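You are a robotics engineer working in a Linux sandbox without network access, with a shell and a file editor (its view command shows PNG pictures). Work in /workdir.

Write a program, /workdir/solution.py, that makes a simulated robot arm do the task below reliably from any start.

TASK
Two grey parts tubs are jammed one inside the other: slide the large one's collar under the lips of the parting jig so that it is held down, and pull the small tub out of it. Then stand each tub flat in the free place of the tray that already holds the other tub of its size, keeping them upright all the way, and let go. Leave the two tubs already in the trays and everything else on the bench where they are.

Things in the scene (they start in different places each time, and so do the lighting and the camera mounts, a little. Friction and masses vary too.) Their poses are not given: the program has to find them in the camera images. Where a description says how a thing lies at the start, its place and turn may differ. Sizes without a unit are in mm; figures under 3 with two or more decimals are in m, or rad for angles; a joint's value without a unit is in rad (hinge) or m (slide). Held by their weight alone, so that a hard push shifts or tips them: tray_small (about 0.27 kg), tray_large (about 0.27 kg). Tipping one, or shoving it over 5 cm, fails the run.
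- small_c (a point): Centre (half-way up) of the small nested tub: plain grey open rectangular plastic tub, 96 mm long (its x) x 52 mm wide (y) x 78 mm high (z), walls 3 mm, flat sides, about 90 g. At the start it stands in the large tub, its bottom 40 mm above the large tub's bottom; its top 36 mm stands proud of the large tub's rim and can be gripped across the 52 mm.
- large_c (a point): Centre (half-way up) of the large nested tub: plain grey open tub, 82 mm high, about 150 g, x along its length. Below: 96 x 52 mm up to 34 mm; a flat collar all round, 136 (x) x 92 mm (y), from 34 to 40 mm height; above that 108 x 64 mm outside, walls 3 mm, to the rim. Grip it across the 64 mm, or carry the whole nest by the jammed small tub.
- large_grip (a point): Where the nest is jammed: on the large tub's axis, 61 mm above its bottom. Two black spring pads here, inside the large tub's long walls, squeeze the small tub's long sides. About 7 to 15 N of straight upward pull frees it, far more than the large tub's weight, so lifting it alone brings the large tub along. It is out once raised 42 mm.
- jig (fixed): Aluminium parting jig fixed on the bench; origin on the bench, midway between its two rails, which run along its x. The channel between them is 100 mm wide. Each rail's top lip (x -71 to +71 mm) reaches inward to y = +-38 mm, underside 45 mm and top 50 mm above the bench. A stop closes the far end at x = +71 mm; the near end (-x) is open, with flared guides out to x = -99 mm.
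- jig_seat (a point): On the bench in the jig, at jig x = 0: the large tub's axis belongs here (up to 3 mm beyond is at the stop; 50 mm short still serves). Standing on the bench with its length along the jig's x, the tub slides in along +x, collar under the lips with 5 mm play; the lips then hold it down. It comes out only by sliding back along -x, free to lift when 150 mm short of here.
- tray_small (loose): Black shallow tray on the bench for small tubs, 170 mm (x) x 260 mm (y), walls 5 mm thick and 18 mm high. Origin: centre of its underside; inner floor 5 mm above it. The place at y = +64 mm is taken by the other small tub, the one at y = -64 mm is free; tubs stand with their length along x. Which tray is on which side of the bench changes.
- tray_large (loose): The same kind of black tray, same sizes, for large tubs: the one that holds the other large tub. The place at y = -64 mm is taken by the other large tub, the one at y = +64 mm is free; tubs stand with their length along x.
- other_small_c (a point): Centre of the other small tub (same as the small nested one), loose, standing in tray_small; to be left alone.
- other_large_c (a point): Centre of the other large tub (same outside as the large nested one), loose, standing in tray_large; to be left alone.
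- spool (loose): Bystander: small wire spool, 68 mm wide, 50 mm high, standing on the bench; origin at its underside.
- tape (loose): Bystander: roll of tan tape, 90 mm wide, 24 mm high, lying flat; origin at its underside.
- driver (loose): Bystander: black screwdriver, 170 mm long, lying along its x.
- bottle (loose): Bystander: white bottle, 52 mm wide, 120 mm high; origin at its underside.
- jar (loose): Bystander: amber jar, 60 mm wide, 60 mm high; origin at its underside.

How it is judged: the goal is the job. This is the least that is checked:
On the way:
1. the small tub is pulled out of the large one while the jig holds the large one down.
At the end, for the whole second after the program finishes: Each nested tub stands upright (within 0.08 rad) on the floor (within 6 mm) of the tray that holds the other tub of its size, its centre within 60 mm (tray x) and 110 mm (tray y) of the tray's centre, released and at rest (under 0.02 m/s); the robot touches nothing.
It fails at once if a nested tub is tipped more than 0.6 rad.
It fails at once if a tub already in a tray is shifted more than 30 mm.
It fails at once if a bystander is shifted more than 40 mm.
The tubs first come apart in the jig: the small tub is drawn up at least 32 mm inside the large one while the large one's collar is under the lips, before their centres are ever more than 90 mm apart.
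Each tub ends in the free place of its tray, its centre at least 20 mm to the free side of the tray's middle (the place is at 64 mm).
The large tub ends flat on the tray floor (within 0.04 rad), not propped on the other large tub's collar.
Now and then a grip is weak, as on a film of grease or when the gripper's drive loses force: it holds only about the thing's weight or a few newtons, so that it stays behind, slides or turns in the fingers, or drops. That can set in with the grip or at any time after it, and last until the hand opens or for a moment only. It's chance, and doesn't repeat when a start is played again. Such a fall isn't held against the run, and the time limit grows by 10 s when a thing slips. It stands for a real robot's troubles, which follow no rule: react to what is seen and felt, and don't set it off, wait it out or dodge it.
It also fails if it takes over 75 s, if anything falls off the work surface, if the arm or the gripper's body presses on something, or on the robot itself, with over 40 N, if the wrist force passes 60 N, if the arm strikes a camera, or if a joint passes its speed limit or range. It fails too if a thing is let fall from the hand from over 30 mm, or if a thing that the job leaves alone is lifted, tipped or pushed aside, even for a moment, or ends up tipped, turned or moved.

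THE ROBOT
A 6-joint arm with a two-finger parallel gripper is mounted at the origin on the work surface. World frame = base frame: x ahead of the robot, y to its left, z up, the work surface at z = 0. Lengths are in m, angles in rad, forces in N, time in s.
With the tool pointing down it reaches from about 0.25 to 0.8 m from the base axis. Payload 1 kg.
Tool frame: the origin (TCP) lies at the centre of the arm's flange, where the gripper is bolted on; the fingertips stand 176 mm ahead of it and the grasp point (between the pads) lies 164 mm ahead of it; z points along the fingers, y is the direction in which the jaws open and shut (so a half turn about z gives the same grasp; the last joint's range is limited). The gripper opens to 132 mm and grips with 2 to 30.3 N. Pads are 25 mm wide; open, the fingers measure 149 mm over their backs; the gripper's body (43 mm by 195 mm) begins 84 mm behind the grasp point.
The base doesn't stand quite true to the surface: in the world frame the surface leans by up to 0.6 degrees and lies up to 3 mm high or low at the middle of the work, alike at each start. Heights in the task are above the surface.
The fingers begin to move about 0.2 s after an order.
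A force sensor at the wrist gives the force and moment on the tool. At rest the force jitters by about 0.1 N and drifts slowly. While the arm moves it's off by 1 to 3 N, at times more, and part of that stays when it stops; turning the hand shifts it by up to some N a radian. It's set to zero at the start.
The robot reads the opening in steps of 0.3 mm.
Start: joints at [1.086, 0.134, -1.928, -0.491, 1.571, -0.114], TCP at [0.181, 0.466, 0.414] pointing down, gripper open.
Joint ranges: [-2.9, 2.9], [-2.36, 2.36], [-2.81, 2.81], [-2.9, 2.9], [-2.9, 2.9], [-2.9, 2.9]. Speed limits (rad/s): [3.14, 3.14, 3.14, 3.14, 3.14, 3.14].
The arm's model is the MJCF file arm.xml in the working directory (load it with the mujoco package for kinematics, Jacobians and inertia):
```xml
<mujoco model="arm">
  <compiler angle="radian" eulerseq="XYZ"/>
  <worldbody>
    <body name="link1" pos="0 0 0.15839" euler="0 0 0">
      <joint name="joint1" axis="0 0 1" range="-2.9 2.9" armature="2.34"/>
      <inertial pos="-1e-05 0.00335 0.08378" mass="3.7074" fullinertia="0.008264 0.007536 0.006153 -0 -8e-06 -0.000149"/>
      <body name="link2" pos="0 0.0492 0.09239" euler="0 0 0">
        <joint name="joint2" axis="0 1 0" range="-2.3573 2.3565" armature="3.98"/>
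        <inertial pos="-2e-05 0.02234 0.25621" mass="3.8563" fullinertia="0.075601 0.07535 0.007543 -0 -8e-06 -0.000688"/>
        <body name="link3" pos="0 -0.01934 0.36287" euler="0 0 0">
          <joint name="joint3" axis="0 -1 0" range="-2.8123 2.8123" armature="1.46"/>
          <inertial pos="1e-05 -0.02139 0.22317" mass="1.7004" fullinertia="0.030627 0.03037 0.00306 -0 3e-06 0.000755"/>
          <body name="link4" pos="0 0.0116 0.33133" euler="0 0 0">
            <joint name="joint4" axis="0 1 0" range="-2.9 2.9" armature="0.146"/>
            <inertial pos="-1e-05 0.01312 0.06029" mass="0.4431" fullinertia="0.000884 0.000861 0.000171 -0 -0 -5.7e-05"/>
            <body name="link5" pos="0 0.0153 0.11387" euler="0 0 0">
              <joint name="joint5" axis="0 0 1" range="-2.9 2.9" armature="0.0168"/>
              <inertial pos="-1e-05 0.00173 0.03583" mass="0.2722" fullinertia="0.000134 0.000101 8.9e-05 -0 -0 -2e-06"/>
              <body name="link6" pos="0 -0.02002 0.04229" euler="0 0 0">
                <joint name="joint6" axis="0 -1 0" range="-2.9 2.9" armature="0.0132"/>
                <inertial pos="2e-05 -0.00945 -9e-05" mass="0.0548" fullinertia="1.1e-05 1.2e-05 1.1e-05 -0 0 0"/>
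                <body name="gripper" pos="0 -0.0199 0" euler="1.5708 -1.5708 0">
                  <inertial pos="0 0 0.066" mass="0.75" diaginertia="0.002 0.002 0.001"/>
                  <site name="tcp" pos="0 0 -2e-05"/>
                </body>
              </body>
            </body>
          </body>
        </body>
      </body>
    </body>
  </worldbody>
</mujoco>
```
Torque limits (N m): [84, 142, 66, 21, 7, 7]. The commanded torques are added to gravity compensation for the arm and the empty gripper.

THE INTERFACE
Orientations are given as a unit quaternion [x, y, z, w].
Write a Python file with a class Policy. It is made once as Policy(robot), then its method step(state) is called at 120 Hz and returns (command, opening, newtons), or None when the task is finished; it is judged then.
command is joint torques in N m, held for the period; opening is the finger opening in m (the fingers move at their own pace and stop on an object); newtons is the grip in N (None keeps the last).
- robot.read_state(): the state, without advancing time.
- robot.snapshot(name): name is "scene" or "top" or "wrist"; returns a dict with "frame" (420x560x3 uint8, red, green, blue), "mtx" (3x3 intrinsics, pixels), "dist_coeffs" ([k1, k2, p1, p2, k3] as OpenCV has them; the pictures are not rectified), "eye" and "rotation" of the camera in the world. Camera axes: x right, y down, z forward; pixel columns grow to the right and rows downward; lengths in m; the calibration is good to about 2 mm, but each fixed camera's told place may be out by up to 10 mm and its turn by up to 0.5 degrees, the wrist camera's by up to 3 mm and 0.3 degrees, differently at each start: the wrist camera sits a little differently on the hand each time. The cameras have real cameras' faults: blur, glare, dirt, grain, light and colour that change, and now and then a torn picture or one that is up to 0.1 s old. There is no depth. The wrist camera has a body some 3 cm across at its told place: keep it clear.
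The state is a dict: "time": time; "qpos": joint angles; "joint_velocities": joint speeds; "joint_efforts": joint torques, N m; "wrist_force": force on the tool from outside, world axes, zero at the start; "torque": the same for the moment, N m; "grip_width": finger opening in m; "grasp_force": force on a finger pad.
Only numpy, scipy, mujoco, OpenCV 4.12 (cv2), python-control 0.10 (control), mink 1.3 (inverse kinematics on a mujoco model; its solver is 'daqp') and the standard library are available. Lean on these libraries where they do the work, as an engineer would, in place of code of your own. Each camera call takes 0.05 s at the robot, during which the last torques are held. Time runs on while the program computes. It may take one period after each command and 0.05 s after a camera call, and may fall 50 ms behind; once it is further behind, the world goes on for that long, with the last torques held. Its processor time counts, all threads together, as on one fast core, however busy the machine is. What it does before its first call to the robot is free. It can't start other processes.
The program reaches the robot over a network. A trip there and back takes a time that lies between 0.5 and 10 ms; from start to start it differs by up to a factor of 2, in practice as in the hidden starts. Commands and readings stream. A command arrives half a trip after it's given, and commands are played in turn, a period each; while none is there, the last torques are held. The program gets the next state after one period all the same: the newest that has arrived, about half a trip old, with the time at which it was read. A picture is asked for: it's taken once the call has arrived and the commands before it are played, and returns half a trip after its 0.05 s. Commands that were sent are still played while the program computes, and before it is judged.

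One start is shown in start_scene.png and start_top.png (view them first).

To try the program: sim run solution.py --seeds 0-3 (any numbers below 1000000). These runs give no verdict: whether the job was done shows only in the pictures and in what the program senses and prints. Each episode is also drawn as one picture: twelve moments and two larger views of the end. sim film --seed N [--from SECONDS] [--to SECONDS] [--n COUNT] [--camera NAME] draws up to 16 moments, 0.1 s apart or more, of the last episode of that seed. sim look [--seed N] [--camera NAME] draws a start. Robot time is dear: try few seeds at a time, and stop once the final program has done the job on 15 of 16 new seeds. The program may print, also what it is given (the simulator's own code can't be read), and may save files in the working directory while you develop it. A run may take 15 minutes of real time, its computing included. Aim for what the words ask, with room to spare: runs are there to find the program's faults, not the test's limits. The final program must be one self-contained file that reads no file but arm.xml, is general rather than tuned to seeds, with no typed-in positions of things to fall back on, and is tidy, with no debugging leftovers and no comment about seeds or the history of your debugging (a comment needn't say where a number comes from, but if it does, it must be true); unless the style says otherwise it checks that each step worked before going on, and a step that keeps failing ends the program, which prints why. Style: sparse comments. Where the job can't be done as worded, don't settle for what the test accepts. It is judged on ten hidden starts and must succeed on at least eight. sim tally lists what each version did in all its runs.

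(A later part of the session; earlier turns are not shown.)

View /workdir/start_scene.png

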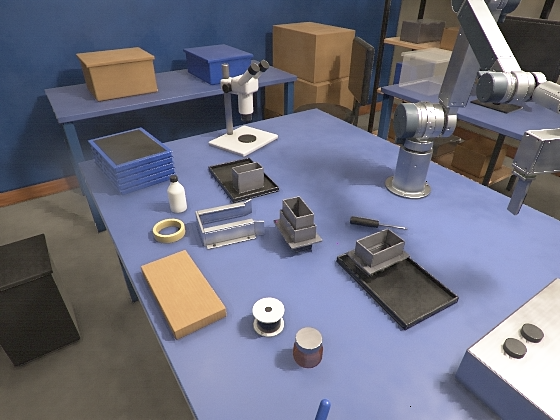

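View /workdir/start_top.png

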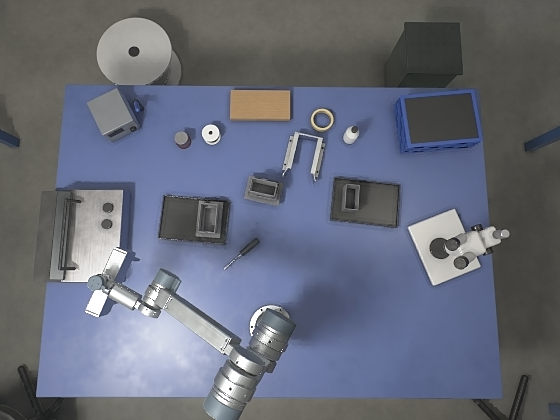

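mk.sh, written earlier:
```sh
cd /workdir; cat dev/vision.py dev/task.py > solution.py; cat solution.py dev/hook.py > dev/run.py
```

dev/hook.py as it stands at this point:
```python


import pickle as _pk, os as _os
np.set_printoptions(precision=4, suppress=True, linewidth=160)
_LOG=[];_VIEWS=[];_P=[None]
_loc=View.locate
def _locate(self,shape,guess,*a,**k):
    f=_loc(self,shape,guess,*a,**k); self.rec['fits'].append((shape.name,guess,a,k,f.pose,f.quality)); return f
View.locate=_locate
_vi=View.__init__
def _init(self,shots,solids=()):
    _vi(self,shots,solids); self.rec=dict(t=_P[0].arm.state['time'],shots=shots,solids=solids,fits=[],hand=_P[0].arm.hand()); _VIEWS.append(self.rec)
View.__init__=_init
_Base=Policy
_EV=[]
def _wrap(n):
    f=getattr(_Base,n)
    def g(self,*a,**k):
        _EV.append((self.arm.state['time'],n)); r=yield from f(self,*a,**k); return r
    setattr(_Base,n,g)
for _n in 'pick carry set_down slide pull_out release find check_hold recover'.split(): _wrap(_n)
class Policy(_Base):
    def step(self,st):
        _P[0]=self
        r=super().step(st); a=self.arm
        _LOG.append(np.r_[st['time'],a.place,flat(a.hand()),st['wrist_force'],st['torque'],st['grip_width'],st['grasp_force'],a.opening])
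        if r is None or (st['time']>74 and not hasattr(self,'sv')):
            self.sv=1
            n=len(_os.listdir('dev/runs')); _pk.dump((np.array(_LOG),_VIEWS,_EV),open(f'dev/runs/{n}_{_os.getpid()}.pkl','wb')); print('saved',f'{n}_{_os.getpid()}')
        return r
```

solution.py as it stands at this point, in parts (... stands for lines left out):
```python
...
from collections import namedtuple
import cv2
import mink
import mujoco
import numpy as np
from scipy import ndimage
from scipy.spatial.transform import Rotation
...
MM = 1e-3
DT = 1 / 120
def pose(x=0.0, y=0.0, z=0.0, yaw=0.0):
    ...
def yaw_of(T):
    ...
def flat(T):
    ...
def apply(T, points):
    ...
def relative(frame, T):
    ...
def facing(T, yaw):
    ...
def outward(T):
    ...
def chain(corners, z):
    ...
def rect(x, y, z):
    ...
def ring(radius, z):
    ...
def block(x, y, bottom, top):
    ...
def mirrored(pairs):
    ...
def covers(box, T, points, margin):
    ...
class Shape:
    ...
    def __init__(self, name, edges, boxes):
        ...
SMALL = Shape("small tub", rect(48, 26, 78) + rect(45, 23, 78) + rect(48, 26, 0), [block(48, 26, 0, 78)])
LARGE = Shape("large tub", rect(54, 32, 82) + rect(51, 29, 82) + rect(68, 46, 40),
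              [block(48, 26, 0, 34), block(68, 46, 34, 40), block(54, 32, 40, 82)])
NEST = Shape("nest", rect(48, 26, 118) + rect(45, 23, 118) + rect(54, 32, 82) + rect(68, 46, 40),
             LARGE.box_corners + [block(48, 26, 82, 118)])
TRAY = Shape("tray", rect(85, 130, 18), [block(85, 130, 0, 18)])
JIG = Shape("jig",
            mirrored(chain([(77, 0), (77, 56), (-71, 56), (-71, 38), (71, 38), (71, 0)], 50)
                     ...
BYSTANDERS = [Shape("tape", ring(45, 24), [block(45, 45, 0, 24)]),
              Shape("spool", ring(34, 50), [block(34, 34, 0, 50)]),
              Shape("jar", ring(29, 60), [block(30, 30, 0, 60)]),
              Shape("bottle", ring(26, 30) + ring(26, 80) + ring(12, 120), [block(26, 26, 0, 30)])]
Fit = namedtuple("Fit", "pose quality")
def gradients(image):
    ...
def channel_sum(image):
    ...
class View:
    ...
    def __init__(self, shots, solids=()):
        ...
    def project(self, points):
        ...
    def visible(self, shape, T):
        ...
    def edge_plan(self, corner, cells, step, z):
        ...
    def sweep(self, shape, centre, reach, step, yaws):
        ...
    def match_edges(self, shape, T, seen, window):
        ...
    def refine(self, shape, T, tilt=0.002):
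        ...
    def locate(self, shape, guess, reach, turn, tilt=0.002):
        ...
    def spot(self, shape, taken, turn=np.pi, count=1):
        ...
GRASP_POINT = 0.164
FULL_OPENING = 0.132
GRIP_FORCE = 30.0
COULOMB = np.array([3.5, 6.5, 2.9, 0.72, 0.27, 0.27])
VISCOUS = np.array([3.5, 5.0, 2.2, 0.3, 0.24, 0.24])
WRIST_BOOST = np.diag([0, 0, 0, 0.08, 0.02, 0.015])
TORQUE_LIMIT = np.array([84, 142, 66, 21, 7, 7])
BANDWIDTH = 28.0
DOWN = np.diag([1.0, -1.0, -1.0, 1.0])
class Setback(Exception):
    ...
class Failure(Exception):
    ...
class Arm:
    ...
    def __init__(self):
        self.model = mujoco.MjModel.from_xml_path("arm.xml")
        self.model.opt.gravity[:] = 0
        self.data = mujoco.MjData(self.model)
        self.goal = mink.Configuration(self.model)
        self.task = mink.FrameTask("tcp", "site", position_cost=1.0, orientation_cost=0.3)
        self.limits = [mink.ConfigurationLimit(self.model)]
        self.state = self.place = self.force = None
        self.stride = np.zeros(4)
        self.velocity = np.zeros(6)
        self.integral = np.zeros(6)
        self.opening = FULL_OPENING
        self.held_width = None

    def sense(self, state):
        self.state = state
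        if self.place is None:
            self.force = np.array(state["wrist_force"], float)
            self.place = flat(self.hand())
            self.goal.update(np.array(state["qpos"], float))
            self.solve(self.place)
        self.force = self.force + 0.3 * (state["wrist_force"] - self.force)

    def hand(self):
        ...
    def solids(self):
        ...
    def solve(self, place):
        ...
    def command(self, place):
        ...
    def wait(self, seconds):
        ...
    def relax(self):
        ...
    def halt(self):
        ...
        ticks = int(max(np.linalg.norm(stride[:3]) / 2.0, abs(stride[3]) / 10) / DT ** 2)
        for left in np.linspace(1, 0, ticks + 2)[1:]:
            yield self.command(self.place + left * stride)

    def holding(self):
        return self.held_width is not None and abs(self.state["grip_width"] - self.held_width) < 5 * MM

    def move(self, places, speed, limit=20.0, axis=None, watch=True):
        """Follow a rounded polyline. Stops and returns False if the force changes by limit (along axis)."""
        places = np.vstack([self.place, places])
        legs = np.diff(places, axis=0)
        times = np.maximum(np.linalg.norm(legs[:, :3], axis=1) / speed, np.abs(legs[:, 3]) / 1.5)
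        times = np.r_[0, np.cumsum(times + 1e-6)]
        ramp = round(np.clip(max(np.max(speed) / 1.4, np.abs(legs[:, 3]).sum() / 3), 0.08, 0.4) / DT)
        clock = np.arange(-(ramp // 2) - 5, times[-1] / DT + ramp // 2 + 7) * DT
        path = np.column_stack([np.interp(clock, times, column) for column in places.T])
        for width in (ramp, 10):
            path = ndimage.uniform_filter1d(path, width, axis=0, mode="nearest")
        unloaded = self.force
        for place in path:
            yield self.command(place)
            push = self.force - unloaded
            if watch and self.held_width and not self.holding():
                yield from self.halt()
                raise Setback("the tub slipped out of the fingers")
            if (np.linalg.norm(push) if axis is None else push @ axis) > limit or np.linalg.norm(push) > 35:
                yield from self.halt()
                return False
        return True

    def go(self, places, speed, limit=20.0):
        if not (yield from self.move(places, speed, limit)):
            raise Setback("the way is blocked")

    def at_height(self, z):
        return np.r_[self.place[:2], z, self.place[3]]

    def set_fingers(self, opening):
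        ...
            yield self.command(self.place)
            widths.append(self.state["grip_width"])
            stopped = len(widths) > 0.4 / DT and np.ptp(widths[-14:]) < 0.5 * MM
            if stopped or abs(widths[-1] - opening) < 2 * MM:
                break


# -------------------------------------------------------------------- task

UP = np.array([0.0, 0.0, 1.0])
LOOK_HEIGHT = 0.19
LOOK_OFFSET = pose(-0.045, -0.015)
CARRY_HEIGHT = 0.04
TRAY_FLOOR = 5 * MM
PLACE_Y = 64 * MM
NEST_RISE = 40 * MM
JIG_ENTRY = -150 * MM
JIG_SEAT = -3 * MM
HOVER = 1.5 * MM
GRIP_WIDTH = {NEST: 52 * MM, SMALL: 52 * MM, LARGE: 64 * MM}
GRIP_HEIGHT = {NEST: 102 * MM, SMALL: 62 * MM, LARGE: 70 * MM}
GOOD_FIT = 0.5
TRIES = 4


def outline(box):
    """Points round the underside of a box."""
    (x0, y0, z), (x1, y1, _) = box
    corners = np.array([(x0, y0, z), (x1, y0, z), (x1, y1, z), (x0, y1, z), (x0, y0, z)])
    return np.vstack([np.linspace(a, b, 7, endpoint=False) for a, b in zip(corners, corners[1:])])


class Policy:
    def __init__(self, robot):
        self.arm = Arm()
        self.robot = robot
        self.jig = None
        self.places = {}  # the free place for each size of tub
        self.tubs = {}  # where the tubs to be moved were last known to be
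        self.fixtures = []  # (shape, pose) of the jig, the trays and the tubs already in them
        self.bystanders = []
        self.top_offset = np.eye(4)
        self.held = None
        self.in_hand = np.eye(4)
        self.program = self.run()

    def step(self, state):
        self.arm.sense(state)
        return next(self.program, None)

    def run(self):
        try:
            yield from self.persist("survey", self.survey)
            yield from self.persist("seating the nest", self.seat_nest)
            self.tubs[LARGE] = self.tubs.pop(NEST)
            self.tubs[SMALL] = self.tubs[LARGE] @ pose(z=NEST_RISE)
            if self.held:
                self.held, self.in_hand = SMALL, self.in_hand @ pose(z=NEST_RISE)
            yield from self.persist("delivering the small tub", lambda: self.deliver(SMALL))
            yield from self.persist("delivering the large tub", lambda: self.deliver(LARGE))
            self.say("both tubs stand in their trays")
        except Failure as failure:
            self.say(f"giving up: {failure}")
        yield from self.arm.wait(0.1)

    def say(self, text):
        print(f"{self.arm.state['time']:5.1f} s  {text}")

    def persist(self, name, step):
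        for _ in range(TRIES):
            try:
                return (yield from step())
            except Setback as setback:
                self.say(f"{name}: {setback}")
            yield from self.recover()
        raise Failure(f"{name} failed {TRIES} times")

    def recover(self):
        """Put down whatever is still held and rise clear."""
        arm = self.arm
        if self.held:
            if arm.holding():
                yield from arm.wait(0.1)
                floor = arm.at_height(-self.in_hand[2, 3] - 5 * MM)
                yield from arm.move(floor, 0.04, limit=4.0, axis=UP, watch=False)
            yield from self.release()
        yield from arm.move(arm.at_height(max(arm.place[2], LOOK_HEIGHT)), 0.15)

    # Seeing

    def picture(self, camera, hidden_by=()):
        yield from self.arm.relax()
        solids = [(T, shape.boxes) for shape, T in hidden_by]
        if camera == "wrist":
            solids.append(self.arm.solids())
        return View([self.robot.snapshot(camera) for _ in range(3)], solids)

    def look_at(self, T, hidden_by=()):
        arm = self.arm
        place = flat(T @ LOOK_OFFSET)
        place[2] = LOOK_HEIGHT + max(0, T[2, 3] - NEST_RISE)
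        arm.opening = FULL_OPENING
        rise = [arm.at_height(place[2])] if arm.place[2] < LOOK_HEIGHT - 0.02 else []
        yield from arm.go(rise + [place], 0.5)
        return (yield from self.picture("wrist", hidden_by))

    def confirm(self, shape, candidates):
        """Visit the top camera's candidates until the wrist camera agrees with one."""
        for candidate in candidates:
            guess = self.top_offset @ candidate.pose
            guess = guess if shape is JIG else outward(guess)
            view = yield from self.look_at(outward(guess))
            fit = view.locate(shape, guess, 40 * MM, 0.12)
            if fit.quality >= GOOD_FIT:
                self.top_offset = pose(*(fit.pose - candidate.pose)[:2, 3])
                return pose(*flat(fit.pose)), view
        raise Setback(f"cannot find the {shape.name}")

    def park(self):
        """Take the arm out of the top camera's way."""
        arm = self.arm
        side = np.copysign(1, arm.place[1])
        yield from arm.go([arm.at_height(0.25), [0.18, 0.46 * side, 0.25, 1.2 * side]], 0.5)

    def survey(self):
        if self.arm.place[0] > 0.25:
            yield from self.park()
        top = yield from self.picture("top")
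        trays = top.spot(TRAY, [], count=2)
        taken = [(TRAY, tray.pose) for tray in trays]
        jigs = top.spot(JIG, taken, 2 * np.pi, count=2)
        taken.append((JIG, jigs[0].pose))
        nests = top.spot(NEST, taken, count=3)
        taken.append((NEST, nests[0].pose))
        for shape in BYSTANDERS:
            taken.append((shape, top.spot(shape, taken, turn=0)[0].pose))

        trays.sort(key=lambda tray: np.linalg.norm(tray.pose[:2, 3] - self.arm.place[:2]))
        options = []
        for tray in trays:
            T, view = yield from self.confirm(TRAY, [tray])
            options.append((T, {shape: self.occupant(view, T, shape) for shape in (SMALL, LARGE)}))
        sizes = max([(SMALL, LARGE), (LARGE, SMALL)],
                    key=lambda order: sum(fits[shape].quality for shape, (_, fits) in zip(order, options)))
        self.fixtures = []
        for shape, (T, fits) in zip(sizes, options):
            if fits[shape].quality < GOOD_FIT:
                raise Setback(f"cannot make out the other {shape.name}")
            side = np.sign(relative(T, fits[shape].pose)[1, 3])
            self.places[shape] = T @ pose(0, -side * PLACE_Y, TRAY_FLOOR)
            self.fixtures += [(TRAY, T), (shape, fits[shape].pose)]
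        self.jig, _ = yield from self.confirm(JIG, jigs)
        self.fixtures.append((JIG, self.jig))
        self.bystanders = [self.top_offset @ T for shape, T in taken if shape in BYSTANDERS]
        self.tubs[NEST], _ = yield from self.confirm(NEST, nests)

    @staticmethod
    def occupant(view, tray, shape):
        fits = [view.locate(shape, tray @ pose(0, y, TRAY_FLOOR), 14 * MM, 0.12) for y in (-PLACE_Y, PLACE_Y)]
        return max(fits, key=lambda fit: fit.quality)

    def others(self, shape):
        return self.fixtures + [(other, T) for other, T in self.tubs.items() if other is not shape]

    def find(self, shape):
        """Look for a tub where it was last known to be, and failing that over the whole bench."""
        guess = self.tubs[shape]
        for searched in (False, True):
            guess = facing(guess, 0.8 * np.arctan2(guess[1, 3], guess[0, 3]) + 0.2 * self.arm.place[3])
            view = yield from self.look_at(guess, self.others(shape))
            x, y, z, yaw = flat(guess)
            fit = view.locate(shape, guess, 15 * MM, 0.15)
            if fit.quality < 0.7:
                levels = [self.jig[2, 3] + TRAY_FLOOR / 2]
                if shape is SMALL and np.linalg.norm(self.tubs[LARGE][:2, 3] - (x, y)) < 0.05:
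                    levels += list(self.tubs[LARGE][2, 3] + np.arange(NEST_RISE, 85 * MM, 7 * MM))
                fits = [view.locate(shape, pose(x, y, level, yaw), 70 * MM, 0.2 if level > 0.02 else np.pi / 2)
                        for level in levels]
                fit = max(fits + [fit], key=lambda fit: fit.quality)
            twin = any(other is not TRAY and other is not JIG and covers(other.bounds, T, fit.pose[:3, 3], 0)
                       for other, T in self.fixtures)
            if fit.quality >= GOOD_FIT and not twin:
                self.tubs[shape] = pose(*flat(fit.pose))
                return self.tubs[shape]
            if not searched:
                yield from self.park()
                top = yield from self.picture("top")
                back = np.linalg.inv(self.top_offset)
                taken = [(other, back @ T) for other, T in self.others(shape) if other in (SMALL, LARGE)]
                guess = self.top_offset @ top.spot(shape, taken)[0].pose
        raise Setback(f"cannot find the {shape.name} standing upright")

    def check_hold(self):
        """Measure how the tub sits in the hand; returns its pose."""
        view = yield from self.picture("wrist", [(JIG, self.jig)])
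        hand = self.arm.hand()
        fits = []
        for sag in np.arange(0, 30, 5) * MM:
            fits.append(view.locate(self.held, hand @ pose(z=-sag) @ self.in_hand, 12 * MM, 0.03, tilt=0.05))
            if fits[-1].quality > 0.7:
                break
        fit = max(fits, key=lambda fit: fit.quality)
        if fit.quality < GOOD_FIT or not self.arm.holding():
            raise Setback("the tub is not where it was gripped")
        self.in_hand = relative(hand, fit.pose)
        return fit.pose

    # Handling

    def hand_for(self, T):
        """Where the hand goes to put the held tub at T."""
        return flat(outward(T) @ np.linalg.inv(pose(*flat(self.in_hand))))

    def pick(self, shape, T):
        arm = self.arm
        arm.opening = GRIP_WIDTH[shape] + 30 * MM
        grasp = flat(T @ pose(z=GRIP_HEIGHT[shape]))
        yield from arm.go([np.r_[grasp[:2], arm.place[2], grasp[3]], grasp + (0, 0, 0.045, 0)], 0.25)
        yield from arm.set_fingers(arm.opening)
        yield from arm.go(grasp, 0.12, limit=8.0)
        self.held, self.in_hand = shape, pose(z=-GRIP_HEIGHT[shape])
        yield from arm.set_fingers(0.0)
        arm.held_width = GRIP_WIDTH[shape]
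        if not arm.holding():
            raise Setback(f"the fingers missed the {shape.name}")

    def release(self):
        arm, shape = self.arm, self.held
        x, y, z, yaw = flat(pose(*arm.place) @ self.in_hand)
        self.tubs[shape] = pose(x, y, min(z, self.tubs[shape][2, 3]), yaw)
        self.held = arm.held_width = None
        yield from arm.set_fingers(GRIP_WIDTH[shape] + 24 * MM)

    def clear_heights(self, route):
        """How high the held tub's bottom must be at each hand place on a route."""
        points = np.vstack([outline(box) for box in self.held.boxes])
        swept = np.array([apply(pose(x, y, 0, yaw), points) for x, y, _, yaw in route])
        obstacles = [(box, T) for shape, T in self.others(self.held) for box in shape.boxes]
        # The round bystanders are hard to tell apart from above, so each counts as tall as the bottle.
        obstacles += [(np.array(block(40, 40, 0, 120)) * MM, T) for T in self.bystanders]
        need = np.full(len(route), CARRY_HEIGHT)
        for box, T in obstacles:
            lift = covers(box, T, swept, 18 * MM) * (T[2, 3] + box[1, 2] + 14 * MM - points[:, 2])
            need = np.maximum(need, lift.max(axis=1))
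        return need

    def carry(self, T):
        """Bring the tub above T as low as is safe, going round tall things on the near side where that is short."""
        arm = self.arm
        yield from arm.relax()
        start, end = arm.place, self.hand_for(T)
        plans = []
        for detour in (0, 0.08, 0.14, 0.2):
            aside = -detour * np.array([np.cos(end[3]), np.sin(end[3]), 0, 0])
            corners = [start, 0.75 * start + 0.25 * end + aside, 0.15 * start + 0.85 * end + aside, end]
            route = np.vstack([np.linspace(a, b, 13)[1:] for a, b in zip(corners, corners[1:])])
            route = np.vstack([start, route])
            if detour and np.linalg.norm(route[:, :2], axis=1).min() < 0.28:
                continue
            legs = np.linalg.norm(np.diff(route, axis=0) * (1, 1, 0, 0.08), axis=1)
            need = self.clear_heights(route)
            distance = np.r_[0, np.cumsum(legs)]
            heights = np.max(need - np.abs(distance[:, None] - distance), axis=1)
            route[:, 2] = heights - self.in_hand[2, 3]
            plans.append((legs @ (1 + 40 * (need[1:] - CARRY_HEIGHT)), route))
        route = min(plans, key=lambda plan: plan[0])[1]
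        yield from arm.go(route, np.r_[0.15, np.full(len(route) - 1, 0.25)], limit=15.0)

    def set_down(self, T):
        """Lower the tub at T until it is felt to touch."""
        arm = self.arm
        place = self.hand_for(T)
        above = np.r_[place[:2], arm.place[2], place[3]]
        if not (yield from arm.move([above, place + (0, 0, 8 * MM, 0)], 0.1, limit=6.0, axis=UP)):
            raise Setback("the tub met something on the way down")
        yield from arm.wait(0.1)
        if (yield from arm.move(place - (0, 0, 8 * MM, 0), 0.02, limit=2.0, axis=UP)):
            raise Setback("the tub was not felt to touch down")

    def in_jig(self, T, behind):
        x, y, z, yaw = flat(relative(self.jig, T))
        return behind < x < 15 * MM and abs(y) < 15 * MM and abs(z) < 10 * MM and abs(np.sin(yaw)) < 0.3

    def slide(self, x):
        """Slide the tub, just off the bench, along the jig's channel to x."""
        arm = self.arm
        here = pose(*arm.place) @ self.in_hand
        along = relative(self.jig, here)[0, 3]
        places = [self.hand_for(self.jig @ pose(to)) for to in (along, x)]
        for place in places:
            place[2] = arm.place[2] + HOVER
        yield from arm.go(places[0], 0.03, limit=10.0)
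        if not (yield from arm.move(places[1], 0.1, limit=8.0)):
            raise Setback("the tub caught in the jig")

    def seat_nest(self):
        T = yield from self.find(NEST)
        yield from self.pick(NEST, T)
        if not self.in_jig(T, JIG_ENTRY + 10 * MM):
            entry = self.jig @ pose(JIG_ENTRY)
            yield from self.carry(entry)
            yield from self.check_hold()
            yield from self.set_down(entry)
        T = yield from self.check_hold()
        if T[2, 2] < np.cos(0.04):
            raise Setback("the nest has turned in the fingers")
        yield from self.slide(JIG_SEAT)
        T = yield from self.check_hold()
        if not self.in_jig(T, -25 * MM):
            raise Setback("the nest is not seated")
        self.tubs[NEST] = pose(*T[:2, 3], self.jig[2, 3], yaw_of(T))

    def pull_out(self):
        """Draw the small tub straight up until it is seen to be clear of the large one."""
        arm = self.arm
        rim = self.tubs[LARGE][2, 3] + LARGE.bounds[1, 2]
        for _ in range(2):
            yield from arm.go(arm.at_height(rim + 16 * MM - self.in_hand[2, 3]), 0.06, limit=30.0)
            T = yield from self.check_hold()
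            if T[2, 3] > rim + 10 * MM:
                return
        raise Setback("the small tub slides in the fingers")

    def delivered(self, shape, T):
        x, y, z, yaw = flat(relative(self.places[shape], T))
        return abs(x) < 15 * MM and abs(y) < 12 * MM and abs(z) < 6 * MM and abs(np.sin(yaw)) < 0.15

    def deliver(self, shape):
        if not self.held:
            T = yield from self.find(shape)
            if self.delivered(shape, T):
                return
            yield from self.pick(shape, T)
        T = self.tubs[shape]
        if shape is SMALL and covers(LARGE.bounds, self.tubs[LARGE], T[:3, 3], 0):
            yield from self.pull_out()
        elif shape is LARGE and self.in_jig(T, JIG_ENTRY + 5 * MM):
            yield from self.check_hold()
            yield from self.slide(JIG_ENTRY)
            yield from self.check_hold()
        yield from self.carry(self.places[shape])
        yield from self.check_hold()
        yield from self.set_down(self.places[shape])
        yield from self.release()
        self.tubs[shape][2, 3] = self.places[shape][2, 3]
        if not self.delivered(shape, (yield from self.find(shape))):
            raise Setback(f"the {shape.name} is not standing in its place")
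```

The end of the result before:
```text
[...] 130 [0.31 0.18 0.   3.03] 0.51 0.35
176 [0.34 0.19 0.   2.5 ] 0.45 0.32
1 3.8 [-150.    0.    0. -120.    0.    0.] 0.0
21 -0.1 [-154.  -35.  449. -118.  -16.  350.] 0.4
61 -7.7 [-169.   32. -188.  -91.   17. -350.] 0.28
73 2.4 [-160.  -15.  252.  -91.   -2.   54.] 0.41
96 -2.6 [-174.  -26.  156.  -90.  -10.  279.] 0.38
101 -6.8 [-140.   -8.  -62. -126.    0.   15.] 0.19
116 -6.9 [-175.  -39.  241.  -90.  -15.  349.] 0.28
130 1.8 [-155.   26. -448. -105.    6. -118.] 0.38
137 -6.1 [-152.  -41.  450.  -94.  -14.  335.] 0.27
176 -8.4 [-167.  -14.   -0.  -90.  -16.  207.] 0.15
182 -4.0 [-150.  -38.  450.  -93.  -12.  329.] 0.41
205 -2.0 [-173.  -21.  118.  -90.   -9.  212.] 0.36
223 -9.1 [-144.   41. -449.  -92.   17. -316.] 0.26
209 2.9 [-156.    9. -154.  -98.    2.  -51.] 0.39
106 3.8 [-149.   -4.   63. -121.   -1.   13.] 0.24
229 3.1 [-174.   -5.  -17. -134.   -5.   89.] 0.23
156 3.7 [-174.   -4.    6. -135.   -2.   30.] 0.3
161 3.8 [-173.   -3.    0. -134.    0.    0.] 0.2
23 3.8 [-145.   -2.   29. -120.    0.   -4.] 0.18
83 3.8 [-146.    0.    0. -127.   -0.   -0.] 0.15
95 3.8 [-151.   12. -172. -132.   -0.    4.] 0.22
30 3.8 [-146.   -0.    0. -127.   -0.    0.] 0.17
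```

```bash
cd /workdir; python - <<'E'
s=open('dev/task.py').read()
a=s.index("# -------------------------------------------------------------------- task")
arm=s[:a]
arm=arm.replace('''    def move(self, places, speed, limit=20.0, axis=None, watch=True):
        """Follow a rounded polyline. Stops and returns False if the force changes by limit (along axis)."""''','''    def check_grip(self):
        if self.held_width and not self.holding():
            raise Setback("the tub slipped out of the fingers")

    def check_firm_grip(self):
        self.check_grip()
        if self.pad_force < 0.85 * GRIP_FORCE:
            raise Setback("the grip has gone weak")

    def move(self, places, speed, limit=20.0, axis=None, check=None):
        """Follow a rounded polyline. Stops and returns False if the force changes by limit (along axis)."""''')
arm=arm.replace('''            push = self.force - unloaded
            if watch and self.held_width and not self.holding():
                yield from self.halt()
                raise Setback("the tub slipped out of the fingers")
''','''            if check:
                check()
            push = self.force - unloaded
''')
arm=arm.replace('''    def go(self, places, speed, limit=20.0):
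        if not (yield from self.move(places, speed, limit)):''','''    def go(self, places, speed, limit=20.0, check=None):
        if not (yield from self.move(places, speed, limit, check=check)):''')
arm=arm.replace('''        self.held_width = None

    def sense''','''        self.held_width = None
        self.pad_force = 0.0

    def sense''')
arm=arm.replace('''(state["wrist_force"] - self.force)
''','''(state["wrist_force"] - self.force)
        self.pad_force += 0.3 * (state["grasp_force"] - self.pad_force)
''')
task='''# -------------------------------------------------------------------- task

UP = np.array([0.0, 0.0, 1.0])
LOOK_HEIGHT = 0.19
LOOK_OFFSET = pose(-0.045, -0.015)
CARRY_HEIGHT = 0.04
TRAY_FLOOR = 5 * MM
PLACE_Y = 64 * MM
NEST_RISE = 40 * MM
SEAT_X = -3 * MM
HOVER = 1.5 * MM
GRIP_WIDTH = {NEST: 52 * MM, SMALL: 52 * MM, LARGE: 64 * MM}
GRIP_HEIGHT = {NEST: 102 * MM, SMALL: 62 * MM, LARGE: 70 * MM}
GOOD_FIT = 0.5
TRIES = 5


class Policy:
    def __init__(self, robot):
        self.robot = robot
        self.arm = Arm()
        self.home = None
        self.jig = None
        self.lane = None  # x, y, yaw in the jig's frame, from the entry to the seat
        self.places = {}  # the free place for each size of tub
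        self.tubs = {}  # where the tubs to be moved were last known to be
        self.fixtures = []  # (shape, pose) of the jig, the trays and the tubs already in them
        self.bystanders = []
        self.top_offset = pose()  # from the top camera's world to the wrist camera's
        self.centred = None  # where the wrist camera sees the point midway between the pads
        self.held = None
        self.in_hand = pose()
        self.mislaid = False
        self.program = self.run()

    def step(self, state):
        self.arm.sense(state)
        return next(self.program, None)

    def run(self):
        self.home = self.arm.place
        try:
            yield from self.persist("surveying", self.survey)
            yield from self.persist("seating the nest", self.seat_nest)
            yield from self.persist("delivering the small tub", lambda: self.deliver(SMALL))
            yield from self.persist("delivering the large tub", lambda: self.deliver(LARGE))
            self.say("both tubs stand in their trays")
        except Failure as failure:
            self.say(f"giving up: {failure}")
        yield from self.arm.wait(0.1)

    def say(self, text):
        print(f"{self.arm.state['time']:5.1f} s  {text}")

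    def persist(self, name, step):
        for _ in range(TRIES):
            try:
                return (yield from step())
            except Setback as setback:
                self.say(f"{name}: {setback}")
            yield from self.recover()
        raise Failure(f"{name} failed {TRIES} times")

    def recover(self):
        """Stop, put down whatever is still held and rise clear."""
        arm = self.arm
        yield from arm.halt()
        if self.held:
            if arm.holding():
                yield from self.touch_down(self.jig[2, 3] + self.hang() - 3 * MM, 0.04)
            yield from self.release()
            self.mislaid = True
        yield from arm.move(arm.at_height(max(arm.place[2], LOOK_HEIGHT)), 0.2)

    # Seeing

    def picture(self, camera, hidden_by=()):
        yield from self.arm.relax()
        solids = [(T, shape.boxes) for shape, T in hidden_by]
        if camera == "wrist":
            solids.append(self.arm.solids())
        return View([self.robot.snapshot(camera) for _ in range(3)], solids)

    def look_at(self, T, hidden_by=()):
        arm = self.arm
        heading = 0.8 * np.arctan2(T[1, 3], T[0, 3]) + 0.2 * arm.place[3]
        place = flat(facing(pose(*flat(T)), heading) @ LOOK_OFFSET)
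        place[2] = LOOK_HEIGHT + max(0, T[2, 3] - NEST_RISE)
        arm.opening = FULL_OPENING
        rise = [arm.at_height(place[2])] if arm.place[2] < LOOK_HEIGHT - 0.02 else []
        yield from arm.go(rise + [place], 0.5)
        return (yield from self.picture("wrist", hidden_by))

    def look_from_top(self):
        arm = self.arm
        if not np.allclose(arm.place, self.home):
            yield from arm.go([arm.at_height(self.home[2]), self.home], 0.5)
        return (yield from self.picture("top"))

    def confirm(self, shape, candidates):
        """Visit the top camera's candidates, using them up, until the wrist camera agrees with one."""
        while candidates:
            rough = candidates.pop(0).pose
            view = yield from self.look_at(self.top_offset @ rough)
            fit = view.locate(shape, self.top_offset @ rough, 40 * MM, 0.12)
            if fit.quality >= GOOD_FIT:
                self.top_offset = pose(*(fit.pose - rough)[:2, 3])
                return pose(*flat(fit.pose)), view
        raise Setback(f"cannot find the {shape.name}")

    def survey(self):
        top = yield from self.look_from_top()
        trays = top.spot(TRAY_FROM_AFAR, [], count=3)
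        trays[:2] = sorted(trays[:2], key=lambda tray: np.linalg.norm(tray.pose[:2, 3] - self.home[:2]))
        yield from self.survey_trays(trays)

        taken = self.seen_from_top(self.fixtures)
        self.jig, _ = yield from self.confirm(JIG, top.spot(JIG, taken, 2 * np.pi, count=3))
        self.fixtures += [(JIG, self.jig)] + [(GUIDE, self.jig @ T) for T in GUIDE_POSES]

        taken = self.seen_from_top(self.fixtures)
        self.tubs[NEST], _ = yield from self.confirm(NEST, top.spot(NEST, taken, count=3))

        taken = self.seen_from_top(self.fixtures + [(NEST, self.tubs[NEST])])
        self.bystanders = []
        for shape in BYSTANDERS:
            rough = top.spot(shape, taken, turn=0, reach=0.9)[0].pose
            taken.append((shape, rough))
            self.bystanders.append((POST, self.top_offset @ rough))
        yield from self.survey_lane(top.spot(DRIVER_FROM_AFAR, taken, 2 * np.pi, count=2, reach=0.72))

    def survey_trays(self, candidates):
        """Find both trays, which size of tub each holds and on which side."""
        trays = []
        for _ in range(2):
            T, view = yield from self.confirm(TRAY, candidates)
            sides = [T @ pose(0, y, TRAY_FLOOR) for y in (-PLACE_Y, PLACE_Y)]
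            trays.append((T, {shape: best(view.locate(shape, side, 14 * MM, 0.12) for side in sides)
                              for shape in (SMALL, LARGE)}))
        sizes = max([(SMALL, LARGE), (LARGE, SMALL)],
                    key=lambda order: sum(fits[shape].quality for shape, (_, fits) in zip(order, trays)))
        self.fixtures = []
        for shape, (T, fits) in zip(sizes, trays):
            other, quality = fits[shape]
            if quality < GOOD_FIT:
                raise Setback(f"cannot make out the other {shape.name}")
            T[2, 3] = other[2, 3] - TRAY_FLOOR
            self.places[shape] = T @ pose(0, -np.copysign(PLACE_Y, relative(T, other)[1, 3]), TRAY_FLOOR)
            self.fixtures += [(TRAY, T), (shape, other)]

    def survey_lane(self, drivers):
        """Plan the way into the jig, after a close look at the screwdriver if it may lie near."""
        loose = [thing for thing in self.fixtures if thing[0] in (TRAY, SMALL, LARGE)] + [(SMALL, self.places[SMALL])]
        x, y, _, yaw = flat(self.jig @ pose(-0.15))
        for driver in drivers:
            guess = self.top_offset @ driver.pose
            if gaps(SMALL, x, y, yaw, slabs([(DRIVER, guess)])).min() < 30 * MM:
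                handle = guess @ pose(-42.5 * MM)
                view = yield from self.look_at(handle, self.fixtures + list(self.tubs.items()))
                fit = best(view.locate(DRIVER, handle @ pose(yaw=turn) @ pose(42.5 * MM), 30 * MM, 0.15)
                           for turn in (0, np.pi))
                if fit.quality > 0.65:
                    loose.append((DRIVER, fit.pose))
                    break
        lane, clearance = plan_lane([(shape, relative(self.jig, T)) for shape, T in loose])
        if clearance < 0.8 * MM:
            raise Failure("a tray or the screwdriver blocks the way into the jig, and neither may be moved")
        self.lane = np.vstack([lane, (SEAT_X, 0, 0)])

    def seen_from_top(self, things):
        return [(shape, relative(self.top_offset, T)) for shape, T in things]

    def others(self, shape):
        return self.fixtures + [(other, T) for other, T in self.tubs.items() if other is not shape]

    def search(self, view, shape, guess):
        """Best fit for a tub that may have slipped or fallen near guess."""
        x, y, _, yaw = flat(guess)
        bench = self.jig[2, 3]
        fits = [view.locate(shape, pose(x, y, bench + rise, yaw), 80 * MM, np.pi / 2) for rise in (2 * MM, 12 * MM)]
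        fits = [view.locate_leaning(shape, fit) for fit in fits]
        if shape is SMALL and covers(LARGE.bounds, self.tubs[LARGE], guess[:3, 3], 0):
            fits += [view.locate(shape, self.tubs[LARGE] @ pose(z=rise), 10 * MM, 0.06)
                     for rise in np.arange(NEST_RISE, 85 * MM, 4 * MM)]
        tubs = [(other, T) for other, T in self.fixtures if other in (SMALL, LARGE)]
        fits = [fit for fit in fits if not any(covers(other.bounds, T, fit.pose[:3, 3], 0) for other, T in tubs)]
        return best(fits + [Fit(guess, 0.0)])

    def find(self, shape):
        """Look for a tub where it was last known to be, and failing that over the whole bench."""
        guess = self.tubs[shape]
        view = yield from self.look_at(guess, self.others(shape))
        fit = view.locate(shape, guess, 15 * MM, 0.15)
        if self.mislaid or fit.quality < GOOD_FIT:
            fit = self.search(view, shape, guess)
        if fit.quality < GOOD_FIT:
            top = yield from self.look_from_top()
            tubs = [thing for thing in self.others(shape) if thing[0] in (SMALL, LARGE)]
            for rough in top.spot(shape, self.seen_from_top(tubs), count=2):
                guess = self.top_offset @ rough.pose
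                fit = self.search((yield from self.look_at(guess, self.others(shape))), shape, guess)
                if fit.quality >= GOOD_FIT:
                    break
            else:
                raise Setback(f"cannot find the {shape.name} standing upright")
        self.mislaid = False
        self.tubs[shape] = facing(fit.pose, self.arm.place[3])
        return self.tubs[shape]

    def check_hold(self):
        """Measure how the tub sits in the hand; returns its pose."""
        arm = self.arm
        view = yield from self.picture("wrist", [(JIG, self.jig)])
        hand = arm.hand()
        if self.centred is None:
            fit = view.locate(self.held, hand @ self.in_hand, 6 * MM, 0.02)
            if fit.quality < GOOD_FIT:
                raise Setback("the tub is not seen between the fingers")
            _, y, _, yaw = flat(relative(hand, fit.pose))
            self.centred = pose(y=y, yaw=yaw)
        else:
            fit = view.locate_held(self.held, hand, self.in_hand)
            if fit.quality < GOOD_FIT:
                raise Setback("the tub has shifted in the fingers")
        arm.check_grip()
        self.in_hand = relative(hand, fit.pose)
        return fit.pose

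    # Handling

    def hang(self):
        """How far the held tub's lowest corner is below the grasp point."""
        return -self.in_hand[2, 3] + SMALL.bounds[1, 0] * abs(self.in_hand[2, 0])

    def hand_for(self, T):
        """Where the hand goes to stand the held tub at T."""
        x, y, _, yaw = flat(self.in_hand)
        return flat(outward(T) @ np.linalg.inv(pose(x, y, -self.hang(), yaw)))

    def pick(self, shape, T):
        arm = self.arm
        centred = pose() if self.centred is None else self.centred
        middle = apply(T, np.array([0, 0, GRIP_HEIGHT[shape]]))
        grasp = flat(pose(*middle, yaw_of(T)) @ np.linalg.inv(centred))
        arm.opening = GRIP_WIDTH[shape] + 30 * MM + 0.04 * abs(T[2, 1])
        yield from arm.go([np.r_[grasp[:2], arm.place[2], grasp[3]], grasp + (0, 0, 0.045, 0)], 0.25)
        yield from arm.set_fingers(arm.opening)
        yield from arm.go(grasp, 0.12, limit=8.0)
        self.held = shape
        self.in_hand = centred @ turned((0, -np.arcsin(T[2, 0]), 0)) @ pose(z=-GRIP_HEIGHT[shape])
        yield from arm.set_fingers(0.0)
        arm.held_width = GRIP_WIDTH[shape]
        if not arm.holding():
            raise Setback(f"the fingers missed the {shape.name}")

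    def release(self):
        arm, shape = self.arm, self.held
        x, y, z, yaw = flat(pose(*arm.place) @ self.in_hand)
        self.tubs[shape] = pose(x, y, z if arm.holding() else self.tubs[shape][2, 3], yaw)
        self.held = arm.held_width = None
        yield from arm.set_fingers(GRIP_WIDTH[shape] + 24 * MM)

    def clear_heights(self, route):
        """How high the held tub's bottom must be at each hand place on a route."""
        obstacles = slabs(self.others(self.held) + self.bystanders)
        near = gaps(self.held, route[:, 0], route[:, 1], route[:, 3], obstacles) < 18 * MM
        lift = obstacles[:, 6] + 14 * MM - self.held.boxes[:, 0, 2:]
        return np.maximum(CARRY_HEIGHT, (near * lift).max(axis=(1, 2)))

    def carry(self, T):
        """Bring the tub above T as low as is safe, going round tall things on the near side where that is short."""
        arm = self.arm
        start, end = arm.place, self.hand_for(T)
        plans = []
        for detour in (0, 0.08, 0.14, 0.2):
            aside = -detour * np.array([np.cos(end[3]), np.sin(end[3]), 0, 0])
            corners = [start, 0.75 * start + 0.25 * end + aside, 0.15 * start + 0.85 * end + aside, end]
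            route = np.vstack([start] + [np.linspace(a, b, 17)[1:] for a, b in zip(corners, corners[1:])])
            if detour and np.linalg.norm(route[:, :2], axis=1).min() < 0.28:
                continue
            legs = np.linalg.norm(np.diff(route, axis=0) * (1, 1, 0, 0.08), axis=1)
            need = self.clear_heights(route)
            distance = np.r_[0, np.cumsum(legs)]
            route[:, 2] = np.max(need - np.abs(distance[:, None] - distance), axis=1) + self.hang()
            plans.append((legs @ (1 + 40 * (need[1:] - CARRY_HEIGHT)), route))
        route = min(plans, key=lambda plan: plan[0])[1]
        yield from arm.go(route[0], 0.12, limit=15.0, check=arm.check_firm_grip)
        # Once under way, the goal is the nearest place known to be clear, so a weak grip does not stop the move.
        yield from arm.go(route, 0.25, limit=15.0, check=arm.check_grip)

    def touch_down(self, lowest, speed):
        """Lower the hand, at most to the height lowest, until the tub is felt to touch."""
        arm = self.arm
        yield from arm.wait(0.1)
        if arm.place[2] <= lowest:
            return False
        return not (yield from arm.move(arm.at_height(lowest), speed, limit=2.0 + 20 * speed, axis=UP))

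    def set_down(self, T):
        arm = self.arm
        place = self.hand_for(T)
        yield from arm.go(np.r_[place[:2], arm.place[2], place[3]], 0.05, check=arm.check_grip)
        if not (yield from arm.move(place + (0, 0, 8 * MM, 0), 0.08, limit=6.0, axis=UP, check=arm.check_grip)):
            raise Setback("the tub met something on the way down")
        if not (yield from self.touch_down(place[2] - 10 * MM, 0.02)):
            raise Setback("the tub was not felt to touch down")

    def lane_pose(self, x):
        y, yaw = (np.interp(x, self.lane[:, 0], self.lane[:, i]) for i in (1, 2))
        return self.jig @ pose(x, y, 0, yaw)

    def along_lane(self, T):
        """The jig x of a tub that stands in the lane, else None."""
        x = relative(self.jig, T)[0, 3]
        _, y, z, yaw = flat(relative(self.lane_pose(x), T))
        inside = self.lane[0, 0] - 10 * MM < x < 15 * MM and max(abs(y), abs(z)) < 10 * MM and abs(np.sin(yaw)) < 0.2
        return x if inside else None

    def pick_in_lane(self, shape, T):
        """Grip a tub; between the rails do so on their centre line, so as not to press it against one."""
        x = self.along_lane(T)
        if x is not None and x > -0.13:
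            T = facing(self.lane_pose(x), yaw_of(T))
        yield from self.pick(shape, T)

    def slide(self, to):
        """Slide the held tub, just off the bench, along the lane to jig x = to; returns its pose."""
        arm = self.arm
        T = yield from self.check_hold()
        start = self.along_lane(T)
        if start is None or T[2, 2] < np.cos(0.04):
            raise Setback("the tub does not stand square in front of the jig")
        bends = sorted((x for x in self.lane[:, 0] if (x - start) * (x - to) < 0), key=lambda x: abs(x - start))
        places = np.array([self.hand_for(self.lane_pose(x)) for x in (start, *bends, to)])
        places[:, 2] = arm.place[2] + HOVER
        speed = 0.04 if self.lane[:, 1:].any() else 0.1
        yield from arm.go(places[0], 0.03, limit=15.0, check=arm.check_firm_grip)
        if not (yield from arm.move(places, speed, limit=8.0, check=arm.check_firm_grip)):
            raise Setback("the tub caught in the jig")
        T = yield from self.check_hold()
        reached = self.along_lane(T)
        if reached is None or abs(reached - to) > 6 * MM:
            raise Setback("the tub did not follow the hand")
        return T

    def seat_nest(self):
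        T = yield from self.find(NEST)
        yield from self.pick_in_lane(NEST, T)
        if self.centred is None:
            yield from self.check_hold()
        if self.along_lane(T) is None:
            entry = self.lane_pose(self.lane[0, 0])
            yield from self.carry(entry)
            yield from self.check_hold()
            yield from self.set_down(entry)
        x, y, _, yaw = flat((yield from self.slide(SEAT_X)))
        seated = pose(x, y, self.jig[2, 3], yaw)
        self.tubs = {LARGE: seated, SMALL: seated @ pose(z=NEST_RISE)}
        self.held, self.in_hand = SMALL, self.in_hand @ pose(z=NEST_RISE)

    def pull_out(self):
        """Draw the small tub straight up until it is seen to be clear of the large one."""
        arm = self.arm
        rim = self.tubs[LARGE][2, 3] + LARGE.bounds[1, 2]
        hang = self.hang()
        yield from arm.go(arm.at_height(rim + 16 * MM + hang), 0.06, limit=30.0, check=arm.check_firm_grip)
        yield from self.check_hold()
        if self.hang() > hang + 5 * MM:
            raise Setback("the small tub slid in the fingers")

    def delivered(self, shape, T):
        x, y, z, yaw = flat(relative(self.places[shape], T))
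        level = abs(z) < 10 * MM and T[2, 2] > np.cos(0.06)
        return level and abs(x) < 15 * MM and abs(y) < 12 * MM and abs(np.sin(yaw)) < 0.15

    def deliver(self, shape):
        if not self.held:
            T = yield from self.find(shape)
            if self.delivered(shape, T):
                return
            yield from (self.pick_in_lane if shape is LARGE else self.pick)(shape, T)
        T = self.tubs[shape]
        if shape is SMALL and covers(LARGE.bounds, self.tubs[LARGE], T[:3, 3], 0):
            yield from self.pull_out()
        elif shape is LARGE and self.along_lane(T) is not None:
            yield from self.slide(self.lane[0, 0])
        yield from self.carry(self.places[shape])
        yield from self.check_hold()
        yield from self.set_down(self.places[shape])
        yield from self.release()
        if not self.delivered(shape, (yield from self.find(shape))):
            raise Setback(f"the {shape.name} is not standing in its place")
'''
open('dev/task.py','w').write(arm+task)
h=open('dev/hook.py').read()
h=h.replace("_vi=View.__init__","""def _rec(name):
    g=getattr(View,name)
    def w(self,shape,*a):
        f=g(self,shape,*a); self.rec['fits'].append((shape.name,None,a,{name:1},f.pose,f.quality)); return f
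    setattr(View,name,w)
_rec('locate_held');_rec('locate_leaning')
_vi=View.__init__""")
h=h.replace("print('saved',f'{n}_{_os.getpid()}')","""L=np.array(_LOG); hold=(L[:,17]==0)&(np.roll(L[:,17],70)==0); wk=L[hold&(L[:,16]<27)]; print('saved',f'{n}_{_os.getpid()}','weak',(wk[0,0],wk[-1,0],wk[:,16].min()) if len(wk) else None,'lane',None if self.lane is None else self.lane[0]*1e3,'minq',min([max(f[5] for f in r['fits']) for r in _VIEWS if r['fits']]).round(2))""")
open('dev/hook.py','w').write(h)
E
sh dev/mk.sh; python -m pyflakes solution.py; sim run dev/run.py --seeds 9,73,130,57
```

```text
seed 9: ran (38.21 s, 1.68 s of it while the program computed)
  peaks (forces smoothed over 0.04 s; joint_speed as a share of its limit): {'wrist_N': 5.7, 'joint_speed': 0.78}
  printed:
     36.7 s  both tubs stand in their trays
    saved 5_2501 weak None lane [-150.    0.    0.] minq 0.67
seed 73: ran (45.0 s, 1.87 s of it while the program computed)
  peaks (forces smoothed over 0.04 s; joint_speed as a share of its limit): {'wrist_N': 6.76, 'joint_speed': 0.43}
  printed:
     43.5 s  both tubs stand in their trays
    saved 6_2505 weak None lane [-166.3712   -8.6244    4.3179] minq 0.61
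seed 130: ran (46.28 s, 2.08 s of it while the program computed)
  peaks (forces smoothed over 0.04 s; joint_speed as a share of its limit): {'wrist_N': 6.58, 'joint_speed': 0.56}
  printed:
     44.7 s  both tubs stand in their trays
    saved 7_2506 weak None lane [-155.4229   24.9101 -428.5928] minq 0.68
seed 57: ran (47.03 s, 2.98 s of it while the program computed)
  peaks (forces smoothed over 0.04 s; joint_speed as a share of its limit): {'wrist_N': 38.97, 'joint_speed': 0.55}
  printed:
     27.6 s  delivering the large tub: the grip has gone weak
     32.8 s  delivering the large tub: the way is blocked
     45.5 s  both tubs stand in their trays
    saved 8_2507 weak (np.float64(27.425), np.float64(28.025), np.float64(4.445297420024872)) lane [-150.    0.    0.] minq 0.64
seed 9 drawn, picture: /workdir/pics/film_11_9.png
seed 57 drawn, picture: /workdir/pics/film_11_57.png
seed 73 drawn, picture: /workdir/pics/film_11_73.png
seed 130 drawn, picture: /workdir/pics/film_11_130.png
4 run
```

```bash
cd /workdir; python dev/an.py 7_ 8 37 >/dev/null; cp m0.png a0.png; cp m.png a.png; python dev/an.py 8_ 25 40
```

View /workdir/m0.png

View /workdir/m.png

View /workdir/a0.png

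```text
Traceback (most recent call last):
  File "/workdir/dev/an.py", line 16, in <module>
    for u in v.project(apply(T,S[n].points[v.visible(S[n],T)])): cv2.circle(im,tuple(int(x*16) for x in u),14,(0,255,0) if n=='large tub' else (0,0,255),-1,cv2.LINE_AA,4)
                               ~^^^
KeyError: 'screwdriver'
Traceback (most recent call last):
  File "/workdir/dev/an.py", line 5, in <module>
    L,V,EV=pickle.load(open(glob.glob(f'dev/runs/{sys.argv[1]}*.pkl')[0],'rb'))
           ~~~~~~~~~~~^^^^^^^^^^^^^^^^^^^^^^^^^^^^^^^^^^^^^^^^^^^^^^^^^^^^^^^^^
ModuleNotFoundError: No module named 'program'
```

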